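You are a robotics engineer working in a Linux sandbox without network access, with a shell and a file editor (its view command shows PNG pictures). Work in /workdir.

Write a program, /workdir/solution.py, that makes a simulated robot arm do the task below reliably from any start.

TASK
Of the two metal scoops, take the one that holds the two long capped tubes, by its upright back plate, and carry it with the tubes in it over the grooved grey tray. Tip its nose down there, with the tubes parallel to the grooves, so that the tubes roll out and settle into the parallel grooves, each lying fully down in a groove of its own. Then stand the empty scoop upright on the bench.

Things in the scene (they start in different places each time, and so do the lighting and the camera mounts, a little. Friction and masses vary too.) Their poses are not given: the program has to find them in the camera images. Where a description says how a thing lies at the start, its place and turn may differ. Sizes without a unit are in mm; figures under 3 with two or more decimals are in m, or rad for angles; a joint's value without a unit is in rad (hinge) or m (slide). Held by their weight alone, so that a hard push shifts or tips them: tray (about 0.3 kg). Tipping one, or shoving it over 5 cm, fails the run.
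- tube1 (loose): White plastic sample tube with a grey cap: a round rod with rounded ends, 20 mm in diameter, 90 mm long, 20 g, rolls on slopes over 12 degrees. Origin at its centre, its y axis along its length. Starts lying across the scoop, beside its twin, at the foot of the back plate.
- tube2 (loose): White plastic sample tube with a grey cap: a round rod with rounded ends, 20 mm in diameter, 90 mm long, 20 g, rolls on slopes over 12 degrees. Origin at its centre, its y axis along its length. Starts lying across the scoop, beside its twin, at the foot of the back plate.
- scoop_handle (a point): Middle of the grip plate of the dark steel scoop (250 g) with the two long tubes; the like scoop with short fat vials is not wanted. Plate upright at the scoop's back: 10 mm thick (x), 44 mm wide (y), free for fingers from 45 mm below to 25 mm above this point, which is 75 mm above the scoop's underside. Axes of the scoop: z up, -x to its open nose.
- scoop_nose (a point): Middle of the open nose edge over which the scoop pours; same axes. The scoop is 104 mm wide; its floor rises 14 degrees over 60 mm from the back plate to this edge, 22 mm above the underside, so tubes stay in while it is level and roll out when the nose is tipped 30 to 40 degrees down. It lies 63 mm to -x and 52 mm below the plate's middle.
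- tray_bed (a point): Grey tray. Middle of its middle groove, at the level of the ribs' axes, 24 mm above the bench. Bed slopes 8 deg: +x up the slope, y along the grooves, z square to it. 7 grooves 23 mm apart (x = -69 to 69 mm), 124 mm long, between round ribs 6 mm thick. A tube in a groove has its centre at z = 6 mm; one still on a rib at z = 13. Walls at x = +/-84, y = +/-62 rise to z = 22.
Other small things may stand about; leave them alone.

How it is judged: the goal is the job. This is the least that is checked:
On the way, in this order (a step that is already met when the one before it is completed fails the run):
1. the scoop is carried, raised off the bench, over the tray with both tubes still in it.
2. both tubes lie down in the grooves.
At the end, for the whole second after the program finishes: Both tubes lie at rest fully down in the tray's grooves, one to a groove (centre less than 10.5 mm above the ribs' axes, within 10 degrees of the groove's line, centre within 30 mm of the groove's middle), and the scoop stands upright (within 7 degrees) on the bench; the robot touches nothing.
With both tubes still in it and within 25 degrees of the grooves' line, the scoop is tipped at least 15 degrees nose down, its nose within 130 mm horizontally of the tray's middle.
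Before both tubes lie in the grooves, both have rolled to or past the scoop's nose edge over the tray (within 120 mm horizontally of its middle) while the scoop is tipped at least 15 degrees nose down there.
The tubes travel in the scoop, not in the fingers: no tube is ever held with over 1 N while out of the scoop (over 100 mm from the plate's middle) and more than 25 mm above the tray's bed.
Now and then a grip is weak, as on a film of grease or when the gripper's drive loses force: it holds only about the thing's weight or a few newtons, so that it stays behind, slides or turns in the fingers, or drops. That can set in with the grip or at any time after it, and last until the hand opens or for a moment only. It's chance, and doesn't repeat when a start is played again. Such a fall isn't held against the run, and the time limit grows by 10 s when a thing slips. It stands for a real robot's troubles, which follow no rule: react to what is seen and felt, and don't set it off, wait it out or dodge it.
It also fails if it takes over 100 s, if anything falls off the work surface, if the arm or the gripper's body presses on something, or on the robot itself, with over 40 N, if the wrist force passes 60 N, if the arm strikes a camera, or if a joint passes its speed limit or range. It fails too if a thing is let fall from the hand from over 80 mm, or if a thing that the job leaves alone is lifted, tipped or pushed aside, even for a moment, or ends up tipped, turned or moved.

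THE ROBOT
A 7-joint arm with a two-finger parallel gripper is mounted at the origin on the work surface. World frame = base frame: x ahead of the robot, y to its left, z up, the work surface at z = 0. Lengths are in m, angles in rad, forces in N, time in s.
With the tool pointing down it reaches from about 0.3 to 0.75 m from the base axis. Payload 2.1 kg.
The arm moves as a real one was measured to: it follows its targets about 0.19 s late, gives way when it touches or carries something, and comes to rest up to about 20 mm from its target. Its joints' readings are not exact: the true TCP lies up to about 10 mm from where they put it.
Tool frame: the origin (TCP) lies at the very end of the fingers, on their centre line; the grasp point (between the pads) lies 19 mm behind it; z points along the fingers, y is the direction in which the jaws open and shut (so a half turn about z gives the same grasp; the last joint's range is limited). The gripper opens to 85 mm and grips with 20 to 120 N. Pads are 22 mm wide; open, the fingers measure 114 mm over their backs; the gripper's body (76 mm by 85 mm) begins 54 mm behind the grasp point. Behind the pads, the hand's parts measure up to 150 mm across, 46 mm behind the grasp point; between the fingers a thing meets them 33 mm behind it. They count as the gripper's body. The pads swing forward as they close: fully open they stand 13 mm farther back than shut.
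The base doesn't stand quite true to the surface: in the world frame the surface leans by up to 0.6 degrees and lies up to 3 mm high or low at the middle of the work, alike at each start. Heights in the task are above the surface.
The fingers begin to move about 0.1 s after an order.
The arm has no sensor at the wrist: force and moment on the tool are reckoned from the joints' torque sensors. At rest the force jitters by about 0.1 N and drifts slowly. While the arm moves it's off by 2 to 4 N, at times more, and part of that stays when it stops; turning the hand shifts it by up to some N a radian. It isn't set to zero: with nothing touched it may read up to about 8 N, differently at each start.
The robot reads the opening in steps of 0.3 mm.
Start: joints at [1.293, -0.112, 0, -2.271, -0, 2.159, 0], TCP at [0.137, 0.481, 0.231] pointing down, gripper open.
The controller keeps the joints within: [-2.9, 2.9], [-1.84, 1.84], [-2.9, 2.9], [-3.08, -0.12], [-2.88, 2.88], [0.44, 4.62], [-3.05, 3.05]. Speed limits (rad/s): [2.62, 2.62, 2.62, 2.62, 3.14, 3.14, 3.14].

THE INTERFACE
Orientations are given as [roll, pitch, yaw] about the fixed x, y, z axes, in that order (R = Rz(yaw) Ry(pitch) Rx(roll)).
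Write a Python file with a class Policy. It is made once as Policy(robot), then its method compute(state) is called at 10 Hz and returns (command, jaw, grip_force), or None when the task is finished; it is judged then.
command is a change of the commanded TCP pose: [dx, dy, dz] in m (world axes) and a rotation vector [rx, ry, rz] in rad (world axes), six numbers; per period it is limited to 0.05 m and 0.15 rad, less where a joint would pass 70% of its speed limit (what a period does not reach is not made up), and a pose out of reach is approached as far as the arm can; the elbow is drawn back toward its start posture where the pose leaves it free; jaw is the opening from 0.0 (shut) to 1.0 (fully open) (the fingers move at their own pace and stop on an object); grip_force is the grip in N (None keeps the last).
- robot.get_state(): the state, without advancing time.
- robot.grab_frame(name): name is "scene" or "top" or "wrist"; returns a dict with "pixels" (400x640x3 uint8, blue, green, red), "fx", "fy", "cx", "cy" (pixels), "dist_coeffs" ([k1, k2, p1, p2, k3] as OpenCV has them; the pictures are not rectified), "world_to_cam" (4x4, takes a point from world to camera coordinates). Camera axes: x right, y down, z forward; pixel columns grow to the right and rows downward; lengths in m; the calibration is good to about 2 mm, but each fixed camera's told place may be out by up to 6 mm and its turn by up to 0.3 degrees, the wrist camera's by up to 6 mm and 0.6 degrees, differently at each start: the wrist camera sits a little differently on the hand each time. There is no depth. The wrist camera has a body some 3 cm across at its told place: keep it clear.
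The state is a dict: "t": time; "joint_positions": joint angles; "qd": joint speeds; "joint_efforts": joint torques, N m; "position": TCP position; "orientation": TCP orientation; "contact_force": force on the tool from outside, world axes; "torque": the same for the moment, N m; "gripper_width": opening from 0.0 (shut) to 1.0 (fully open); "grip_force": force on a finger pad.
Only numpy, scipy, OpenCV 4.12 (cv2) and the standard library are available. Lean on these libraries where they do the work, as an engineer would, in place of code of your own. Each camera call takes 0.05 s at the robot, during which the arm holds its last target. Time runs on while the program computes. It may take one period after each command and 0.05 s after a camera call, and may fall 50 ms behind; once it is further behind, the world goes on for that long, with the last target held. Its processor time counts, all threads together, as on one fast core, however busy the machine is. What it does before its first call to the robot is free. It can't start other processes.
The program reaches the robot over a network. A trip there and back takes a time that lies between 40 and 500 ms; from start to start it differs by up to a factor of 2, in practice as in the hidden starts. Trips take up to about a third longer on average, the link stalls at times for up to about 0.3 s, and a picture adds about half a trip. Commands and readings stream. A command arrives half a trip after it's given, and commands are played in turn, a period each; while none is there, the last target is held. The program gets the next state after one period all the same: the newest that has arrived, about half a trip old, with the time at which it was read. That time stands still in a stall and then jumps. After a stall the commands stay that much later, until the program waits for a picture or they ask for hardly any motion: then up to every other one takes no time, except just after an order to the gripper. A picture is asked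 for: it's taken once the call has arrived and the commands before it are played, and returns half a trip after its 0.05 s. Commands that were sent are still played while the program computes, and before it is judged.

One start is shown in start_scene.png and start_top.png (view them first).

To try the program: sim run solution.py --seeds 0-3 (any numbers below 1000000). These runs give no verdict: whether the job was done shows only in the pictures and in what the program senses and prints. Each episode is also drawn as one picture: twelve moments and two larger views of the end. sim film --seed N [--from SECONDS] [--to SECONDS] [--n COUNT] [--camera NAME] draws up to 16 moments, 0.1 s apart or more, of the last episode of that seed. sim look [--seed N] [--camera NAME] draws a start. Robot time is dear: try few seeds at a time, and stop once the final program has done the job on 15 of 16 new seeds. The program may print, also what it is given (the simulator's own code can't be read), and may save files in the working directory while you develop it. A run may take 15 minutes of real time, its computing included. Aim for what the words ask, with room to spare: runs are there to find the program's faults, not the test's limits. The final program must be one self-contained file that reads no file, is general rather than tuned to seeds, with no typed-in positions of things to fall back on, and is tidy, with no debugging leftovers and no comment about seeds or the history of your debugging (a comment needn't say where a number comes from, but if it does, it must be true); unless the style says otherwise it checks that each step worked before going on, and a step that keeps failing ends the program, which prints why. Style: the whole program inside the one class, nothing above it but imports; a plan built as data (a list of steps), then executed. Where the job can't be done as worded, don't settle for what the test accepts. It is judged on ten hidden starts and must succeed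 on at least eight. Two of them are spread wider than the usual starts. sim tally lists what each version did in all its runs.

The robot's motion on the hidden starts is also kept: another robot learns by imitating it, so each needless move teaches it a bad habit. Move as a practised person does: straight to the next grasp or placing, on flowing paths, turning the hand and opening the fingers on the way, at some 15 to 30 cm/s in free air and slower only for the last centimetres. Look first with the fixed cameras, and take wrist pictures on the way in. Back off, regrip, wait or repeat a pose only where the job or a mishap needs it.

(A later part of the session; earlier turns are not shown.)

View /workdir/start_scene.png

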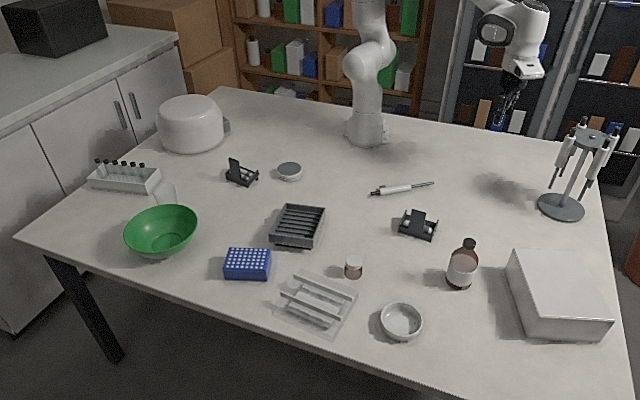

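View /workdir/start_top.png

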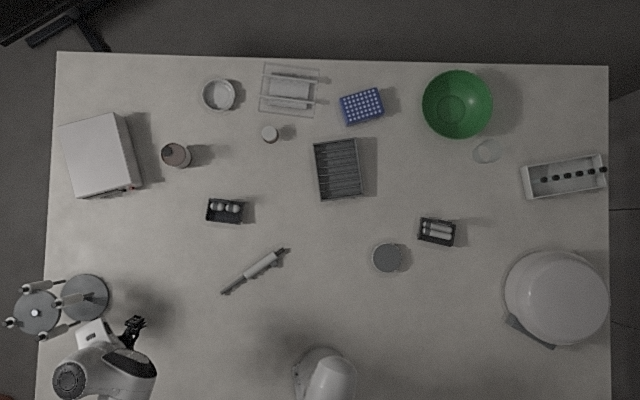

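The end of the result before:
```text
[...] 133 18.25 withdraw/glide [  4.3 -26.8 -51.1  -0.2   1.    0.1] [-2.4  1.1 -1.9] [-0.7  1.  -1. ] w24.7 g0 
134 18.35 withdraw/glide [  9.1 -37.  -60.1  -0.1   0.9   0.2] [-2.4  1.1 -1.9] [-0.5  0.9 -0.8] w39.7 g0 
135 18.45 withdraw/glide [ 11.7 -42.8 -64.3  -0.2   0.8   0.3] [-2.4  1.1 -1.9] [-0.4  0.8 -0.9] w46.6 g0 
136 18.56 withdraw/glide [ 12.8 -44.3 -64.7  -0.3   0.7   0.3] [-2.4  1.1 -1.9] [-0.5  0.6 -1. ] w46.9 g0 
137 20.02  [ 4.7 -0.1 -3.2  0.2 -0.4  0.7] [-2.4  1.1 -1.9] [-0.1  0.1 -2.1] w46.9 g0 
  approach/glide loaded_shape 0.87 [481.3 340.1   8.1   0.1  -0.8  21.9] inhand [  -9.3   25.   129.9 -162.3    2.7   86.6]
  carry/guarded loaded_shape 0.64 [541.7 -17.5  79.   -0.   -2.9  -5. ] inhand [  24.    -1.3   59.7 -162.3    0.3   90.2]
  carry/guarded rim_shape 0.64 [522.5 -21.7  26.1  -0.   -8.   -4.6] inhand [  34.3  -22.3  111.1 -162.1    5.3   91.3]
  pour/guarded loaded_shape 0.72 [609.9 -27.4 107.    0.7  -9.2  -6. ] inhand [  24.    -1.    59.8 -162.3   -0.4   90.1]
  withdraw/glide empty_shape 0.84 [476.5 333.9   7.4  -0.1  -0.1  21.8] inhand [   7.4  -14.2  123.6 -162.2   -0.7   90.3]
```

```bash
cd /workdir && cat > inj.sh <<'E'
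# usage: inj.sh seed step tick nticks
cat solution.py devtail.txt > dev.py
cat >> dev.py <<EOF
Base2 = Policy
class Policy(Base2):
    n=0
    def compute(s,st):
        r=Base2.compute(s,st)
        if r is None: return r
        if s.n>=$3 or s.L[-1]['step'].startswith('$2'): s.n+=1
        if $3<s.n<=$3+$4: return r[0],0.14,r[2]
        return r
EOF
sim run dev.py --seeds $1 | tee -a runs.log | grep -v drawn
E
sh inj.sh 17 carry 12 3; sh inj.sh 18 pour 2 3; sh inj.sh 19 stand 12 3
python3 - <<'E'
import cv2,glob,os,numpy as np
ims=[cv2.imread(max(glob.glob(f'/workdir/pics/film_*_{s}.png'),key=os.path.getmtime))[675:] for s in(17,18,19)]
cv2.imwrite('/workdir/b.png',np.vstack(ims))
E
```

View /workdir/b.png

```text
seed 17: ran (28.23 s, 4.02 s of it while the program computed)
  peaks (forces smoothed over 0.04 s; joint_speed as a share of its limit): {'wrist_N': 29.99, 'joint_speed': 0.33}
  printed:
    9.8 s, carry: the grip has gone weak
    9.9 s, stand: the scoop has slid out of the fingers
    15.8 s, grasp: the plate isn't between the fingers
    17.6 s, approach: the wrist camera doesn't show the scoop
    21.4 s, survey: the fixed cameras don't show the scoop
    23.8 s, survey: the fixed cameras don't show the scoop
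    26.0 s, survey: the fixed cameras don't show the scoop
    Giving up: the fixed cameras don't show the scoop
    LOG 21061
1 run
seed 18: stopped at 16.16 s: the arm or the gripper's body pressed on something with over 40 N (gripper body/arm wrist3 on scoop_c4) (16.16 s, 0.78 s of it while the program computed)
  peaks (forces smoothed over 0.04 s; joint_speed as a share of its limit): {'wrist_N': 37.72, 'joint_speed': 0.35}
  printed:
    11.5 s, pour: the grip has gone weak
1 run
seed 19: ran (21.86 s, 1.82 s of it while the program computed)
  peaks (forces smoothed over 0.04 s; joint_speed as a share of its limit): {'wrist_N': 4.16, 'joint_speed': 0.41}
  printed:
    15.7 s, stand: the scoop has slid out of the fingers
    Done: the tubes lie in the tray, 2 groove(s) apart, and the scoop stands on the bench.
    LOG 68415
1 run
```

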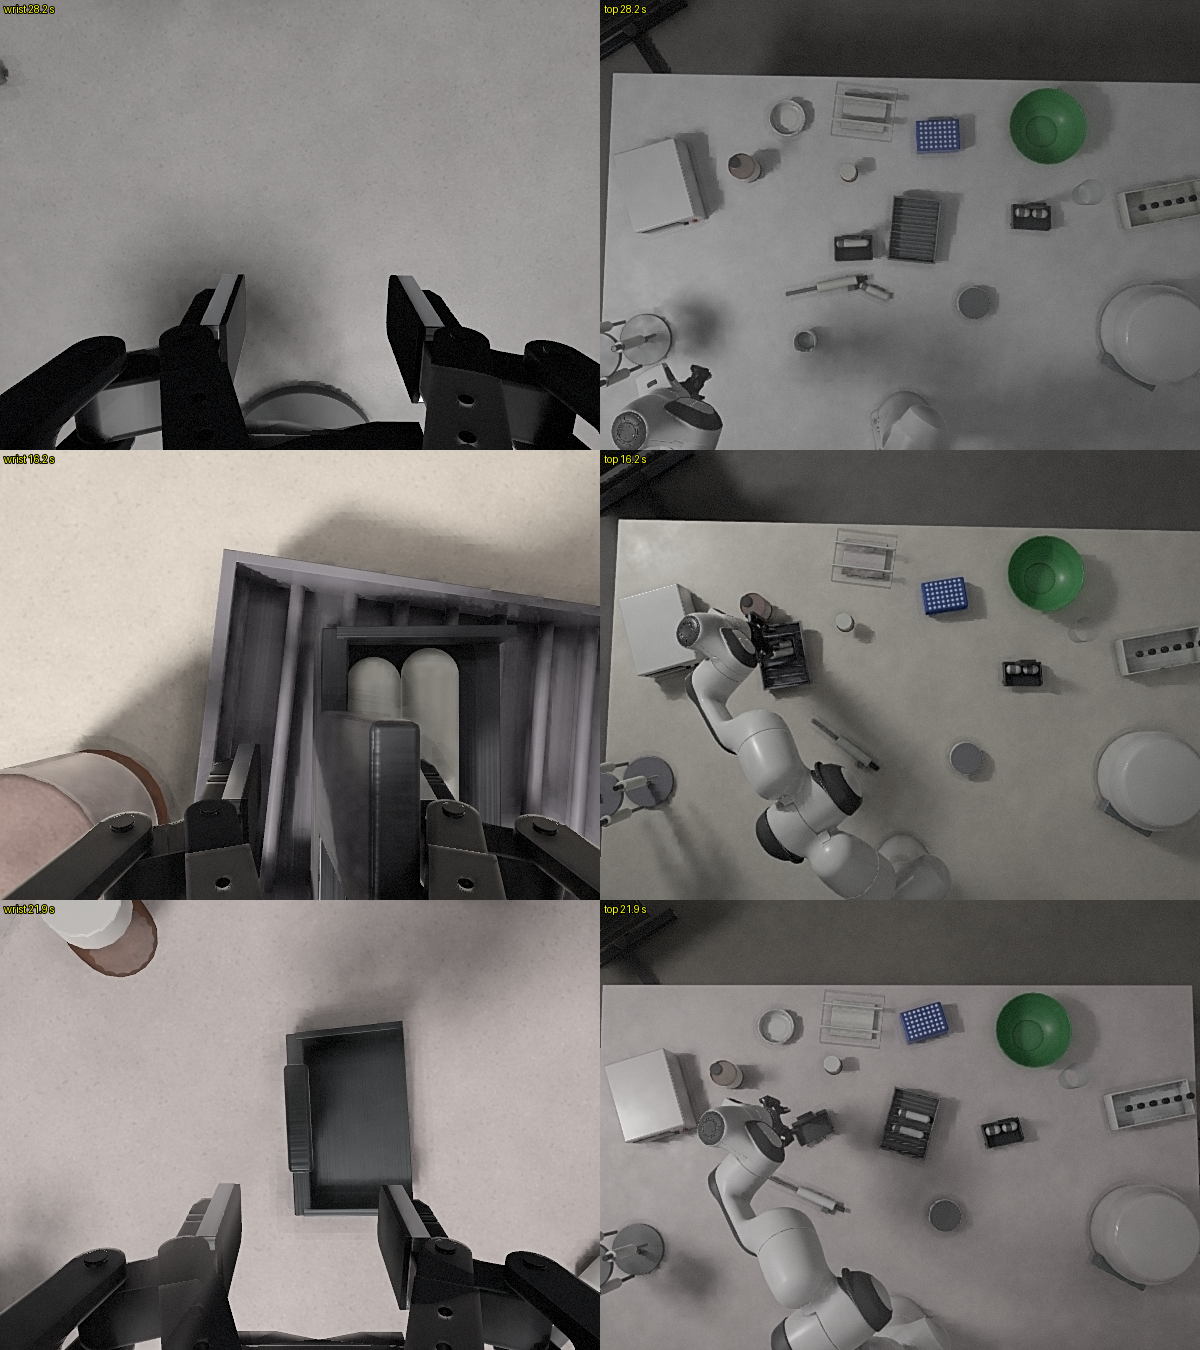

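```bash
cd /workdir && python3 an.py n 17; python3 an.py t 17 | sed -n 52,112p | cut -c1-140;  sim film --seed 17 --from 8.8 --to 16.3 --n 16 --camera wrist | sed 's/picture: //' | xargs -I{} cp {} b.png
```

View /workdir/a.png

View /workdir/b.png

```text
seed 17 lag 0.8022666666666659
  approach/glide loaded_shape 0.88 [481.3  340.12   8.11   0.07  -0.74  21.85] inhand [  -8.85   24.55  130.26 -162.26    2.63   86.64]
  approach/glide loaded_shape 0.71 [516.19 139.33  -2.17 -15.32 -14.24  -1.75] inhand [  39.22   -4.43  142.48 -176.91   10.86  101.42]
  approach/glide loaded_shape 0.44 [524.12 141.14   2.65 -15.36 -14.55   3.65] inhand [   2.78   -3.18   99.97 -176.16    0.82   83.67]
50 8.47 carry/guarded [-124.2  326.1   15.4    3.4    6.4   27.1] [ -3.1   0.6 -10. ] [ 0.2 -1.  -4.9] w8.9 g79 
51 8.59 carry/guarded [-121.8  327.4   20.1    3.6    6.1   27. ] [ -3.1   0.6 -10. ] [ 0.1 -1.1 -6. ] w8.9 g79 
52 8.68 carry/guarded [-120.1  327.1   29.1    3.5    6.    26.7] [ -3.1   0.6 -10. ] [ 0.2 -0.4 -6.6] w8.9 g79 
53 8.79 carry/guarded [-116.   325.2   49.9    3.3    5.9   25.9] [ -3.1   0.6 -10. ] [ 0.9  0.8 -5.5] w8.9 g79 
54 8.89 carry/guarded [-110.1  319.9   69.3    3.3    5.7   24.7] [ -3.1   0.6 -10. ] [ 0.5  1.4 -4.1] w8.9 g79 
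55 8.99 carry/guarded [-101.6  308.6   83.     3.3    5.4   23. ] [ -2.3   0.8 -10. ] [ 1.   1.6 -3.5] w8.9 g79 
56 9.06 carry/guarded [-96.3 297.2  87.4   3.3   5.3  21.7] [-1.5  1.1 -9.8] [ 1.9  0.2 -2.4] w8.9 g79 
57 9.14 carry/guarded [-91.5 279.   89.2   3.    5.6  19.9] [-0.7  1.2 -9.5] [ 1.5  0.6 -2.4] w8.9 g79 
58 9.28 carry/guarded [-86.  245.2  88.    2.1   6.3  17.1] [-0.1  1.4 -9.5] [ 0.9  0.3 -3.3] w8.9 g79 
59 9.38 carry/guarded [-82.4 225.4  86.6   1.6   6.6  15.6] [ 0.3  1.3 -9.6] [ 1.2  0.3 -3.6] w8.9 g79 
60 9.49 carry/guarded [-77.2 202.   85.1   1.3   6.6  13.8] [ 0.6  1.5 -9.7] [ 0.4  0.8 -4.6] w9.5 g36 
61 9.58 carry/guarded [-72.  183.8  85.3   1.1   6.5  12.6] [ 0.9  1.4 -9.7] [ 0.6  0.6 -2.3] w11.8 g0 
62 9.67 carry/guarded [-67.1 167.4  86.4   1.    6.3  11.4] [ 1.1  1.4 -9.6] [ 1.  -0.1 -2.4] w11.8 g0 
63 9.78 stand/guarded [-16.8 141.5  11.3  -0.5   1.2   8.6] [ 1.3  1.3 -9.4] [ 1.7 -0.1 -2.6] w11.8 g0 
64 9.88 let_go/pause [-14.5 121.   11.5  -0.5   1.1   7.3] [ 1.5  1.5 -1.1] [ 0.6 -0.6 -0.6] w0.9 g0 
65 9.97 let_go/pause [-12.2 100.7  10.8  -0.4   1.    6. ] [ 1.7  1.5 -1.4] [ 0.4  1.  -0.1] w0.0 g0 
66 10.07 let_go/pause [-9.6 78.7  9.7 -0.4  0.9  4.6] [ 1.9  1.5 -1.7] [ 1.2  0.  -0.4] w0.0 g0 
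67 10.18 let_go/glide [-6.3 53.3  0.9 -0.2  0.7  3. ] [ 2.   1.6 -2. ] [ 0.2  0.2 -1.2] w0.0 g0 
68 10.27 let_go/glide [ -4.1  35.5 -14.9  -0.1   0.6   1.9] [ 2.   1.4 -2.2] [ 1.   0.9 -1. ] w0.0 g0 
69 10.38 let_go/glide [ -1.6  12.3 -28.1   0.1   0.4   0.5] [ 1.9  1.5 -2.4] [ 1.4 -0.3 -0.5] w0.0 g0 
70 10.49 let_go/glide [ -0.6  -1.3 -33.6   0.2   0.3  -0.2] [ 1.7  1.4 -2.5] [ 2.  -2.1 -1. ] w0.6 g0 
71 10.59 approach/glide [ -0.6  -6.6 -35.3   0.3   0.1  -0.4] [ 1.3  1.  -3. ] [ 2.3 -1.9 -0.4] w14.4 g0 
72 10.67 approach/glide [ -1.  -14.7 -37.3   0.4  -0.   -0.6] [ 0.9  0.4 -3.1] [ 1.5 -1.4 -1. ] w25.6 g0 
73 10.77 approach/glide [ -0.7 -30.6 -38.9   0.4  -0.2  -1. ] [ 0.7  0.5 -3.1] [ 1.6 -0.9 -1.1] w40.6 g0 
74 10.87 approach/glide [  1.5 -54.5 -37.9   0.5  -0.6  -1.8] [ 0.3  0.9 -3.2] [ 1.7 -1.7 -1.6] w46.6 g0 
75 10.96 approach/glide [  4.7 -81.3 -33.6   0.6  -1.2  -2.9] [ 0.1  1.3 -3.1] [ 1.3 -1.4 -2.3] w46.9 g0 
76 11.08 approach/glide [   9.6 -107.8  -19.3    0.8   -2.3   -4.1] [ 0.3  1.8 -3.3] [ 1.8 -0.1 -2.2] w46.9 g0 
77 11.18 approach/glide [  13.  -132.7   -1.1    1.    -3.1   -5.3] [ 0.6  2.3 -3.2] [ 1.8 -0.3 -1.6] w46.9 g0 
78 11.24 approach/glide [  15.  -149.9   17.3    1.1   -3.6   -6.1] [ 1.1  2.9 -3.3] [ 1.6 -0.5 -1. ] w46.9 g0 
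79 11.38 approach/glide [  14.9 -152.3   35.4    1.2   -4.    -6.4] [ 1.2  3.2 -4. ] [ 1.8 -2.1 -1.3] w46.9 g0 
80 11.47 approach/glide [  13.5 -143.8   41.     1.2   -3.7   -5.7] [ 1.2  3.  -4.4] [ 2.5 -2.6 -1.8] w46.9 g0 
81 11.56 approach/glide [  11.5 -130.8   41.7    1.2   -3.3   -4.5] [ 1.1  3.  -4.6] [ 2.2 -1.8 -1.2] w46.9 g0 
82 12.38 grasp/glide [-5.8 -4.5  0.6 -0.7  0.6  2.4] [ 1.   2.9 -4.6] [ 1.2 -0.5 -0.1] w46.9 g0 
83 13.64 grasp/glide [ 0.  -3.9  6.  -0.6  1.3  2.8] [ 0.7  2.6 -4.4] [ 0.4 -0.6 -0.6] w46.9 g0 
84 13.78 grasp/glide [ 5.8 -4.7 14.1 -0.6  3.1  3.4] [ 0.6  2.3 -4.1] [ 0.4 -0.6 -0.6] w46.9 g0 
85 13.89 grasp/glide [11.8 -5.6 26.4 -0.6  5.7  4.3] [ 0.4  2.  -3.8] [ 0.4 -0.6 -0.6] w46.9 g0 
86 13.96 grasp/glide [16.1 -6.2 40.5 -0.6  8.4  5.3] [ 0.3  1.8 -3.5] [ 0.3 -0.6 -0.6] w46.9 g0 
87 14.03 grasp/glide [18.6 -6.6 53.8 -0.6 10.9  6.2] [ 0.3  1.6 -3.2] [ 0.3 -0.6 -0.6] w46.9 g0 
88 14.13 grasp/glide [19.8 -6.8 65.3 -0.6 13.1  6.9] [ 0.2  1.3 -2.9] [ 0.4 -0.6 -0.6] w46.9 g0 
89 14.27 grasp/glide [20.2 -6.8 73.7 -0.5 14.2  7. ] [ 0.2  1.1 -2.6] [ 0.3 -0.5 -0.5] w46.9 g0 
90 14.36 grasp/glide [20.  -6.4 77.5 -0.3 13.8  6.2] [ 0.1  0.8 -2.2] [ 1.2 -0.4  0.4] w46.9 g0 
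91 14.49 grasp/glide [18.9 -4.9 70.2 -0.2 11.7  4.8] [ 0.6  0.6 -2.5] [ 2.1 -0.   0.6] w46.9 g0 
92 14.57 grasp/glide [15.8 -3.8 60.4 -0.4  9.7  3.9] [ 1.3  0.5 -2.6] [ 2.2 -1.2 -0.4] w46.9 g0 
93 14.64 grasp/pause [12.  -2.9 51.  -0.6  7.9  3.3] [ 1.7  0.5 -2.6] [ 2.5 -0.9 -1.1] w46.9 g0 
94 14.78 grasp/pause [ 4.  -1.8 31.3 -0.8  4.3  1.9] [ 1.8  0.4 -2.6] [ 1.8  1.5 -2.1] w46.9 g0 
95 14.79 grasp/pause [ 3.7 -1.8 30.2 -0.9  4.2  1.8] [ 1.8  0.4 -2.5] [ 1.7  1.4 -2.5] w46.9 g0 
96 14.98 grasp/pause [-1.6 -1.3 11.2 -0.7  1.3  0.5] [ 1.2  0.3 -2.7] [ 1.4  0.8 -1.4] w46.9 g0 
97 15.08 grasp/pause [-2.6 -1.3  5.9 -0.5  1.   0.2] [ 0.5  0.2 -2.7] [ 2.2  0.8 -1.6] w46.9 g0 
98 15.18 grasp/pause [-2.5 -1.3  3.5 -0.4  0.9  0. ] [-0.1  0.1 -2.8] [ 2.6  0.9 -1.3] w46.9 g0 
99 15.28 grasp/pause [-2.4 -1.4  2.7 -0.4  0.9 -0. ] [-0.4  0.  -2.8] [ 2.3  0.9 -1.4] w46.9 g0 
100 15.38 grasp/pause [-2.3 -1.2  2.7 -0.3  0.9 -0. ] [-0.5 -0.  -2.6] [ 2.3  0.9 -1.5] w46.9 g0 
101 15.45 grasp/pause [-2.3 -1.1  2.7 -0.3  0.8 -0. ] [-0.6 -0.1 -2.4] [ 3.6  0.5 -0.7] w45.4 g1 
102 15.59 grasp/pause [-1.6 -0.7  2.8 -0.2  0.7 -0. ] [-0.6 -0.1 -2.2] [ 2.3  0.8 -1.5] w24.7 g0 
103 15.66 grasp/pause [-1.2 -0.7  3.6 -0.1  0.7 -0. ] [-0.5 -0.1 -1.9] [-7.9 -0.8 39.1] w15.8 g43 
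104 15.74 grasp [ 2.8  1.  15.4  0.1 -0.3  0. ] [-0.2  0.  -0.6] [2.  1.4 0.4] w8.9 g82 
105 15.84 let_go/pause [ 2.6  1.4 15.3  0.2 -0.3  0. ] [-0.2  0.  -0.6] [ 2.   0.6 -2.6] w8.9 g82 
106 15.96 let_go/pause [ 1.7  0.5 12.4  0.  -0.2  0.2] [-0.2  0.  -0.6] [0.5 1.  7.7] w8.9 g83 
107 16.05 let_go/pause [ 1.7  0.6 12.5 -0.  -0.2  0.2] [-0.2  0.  -0.6] [0.2 0.4 6.4] w8.9 g83 
108 16.18 let_go/glide [ 1.7  0.6  5.  -0.  -0.2  0.2] [-0.2  0.  -0.6] [-0.2  0.4  6. ] w8.9 g83 
109 16.27 let_go/glide [  1.7   0.6 -10.   -0.   -0.3   0.2] [-0.2  0.  -0.6] [-0.1  0.4  6.1] w8.9 g83 
110 16.39 let_go/glide [  1.7   0.6 -22.5  -0.1  -0.3   0.2] [-0.2  0.  -0.6] [-0.1  0.5  6.7] w8.9 g83
```

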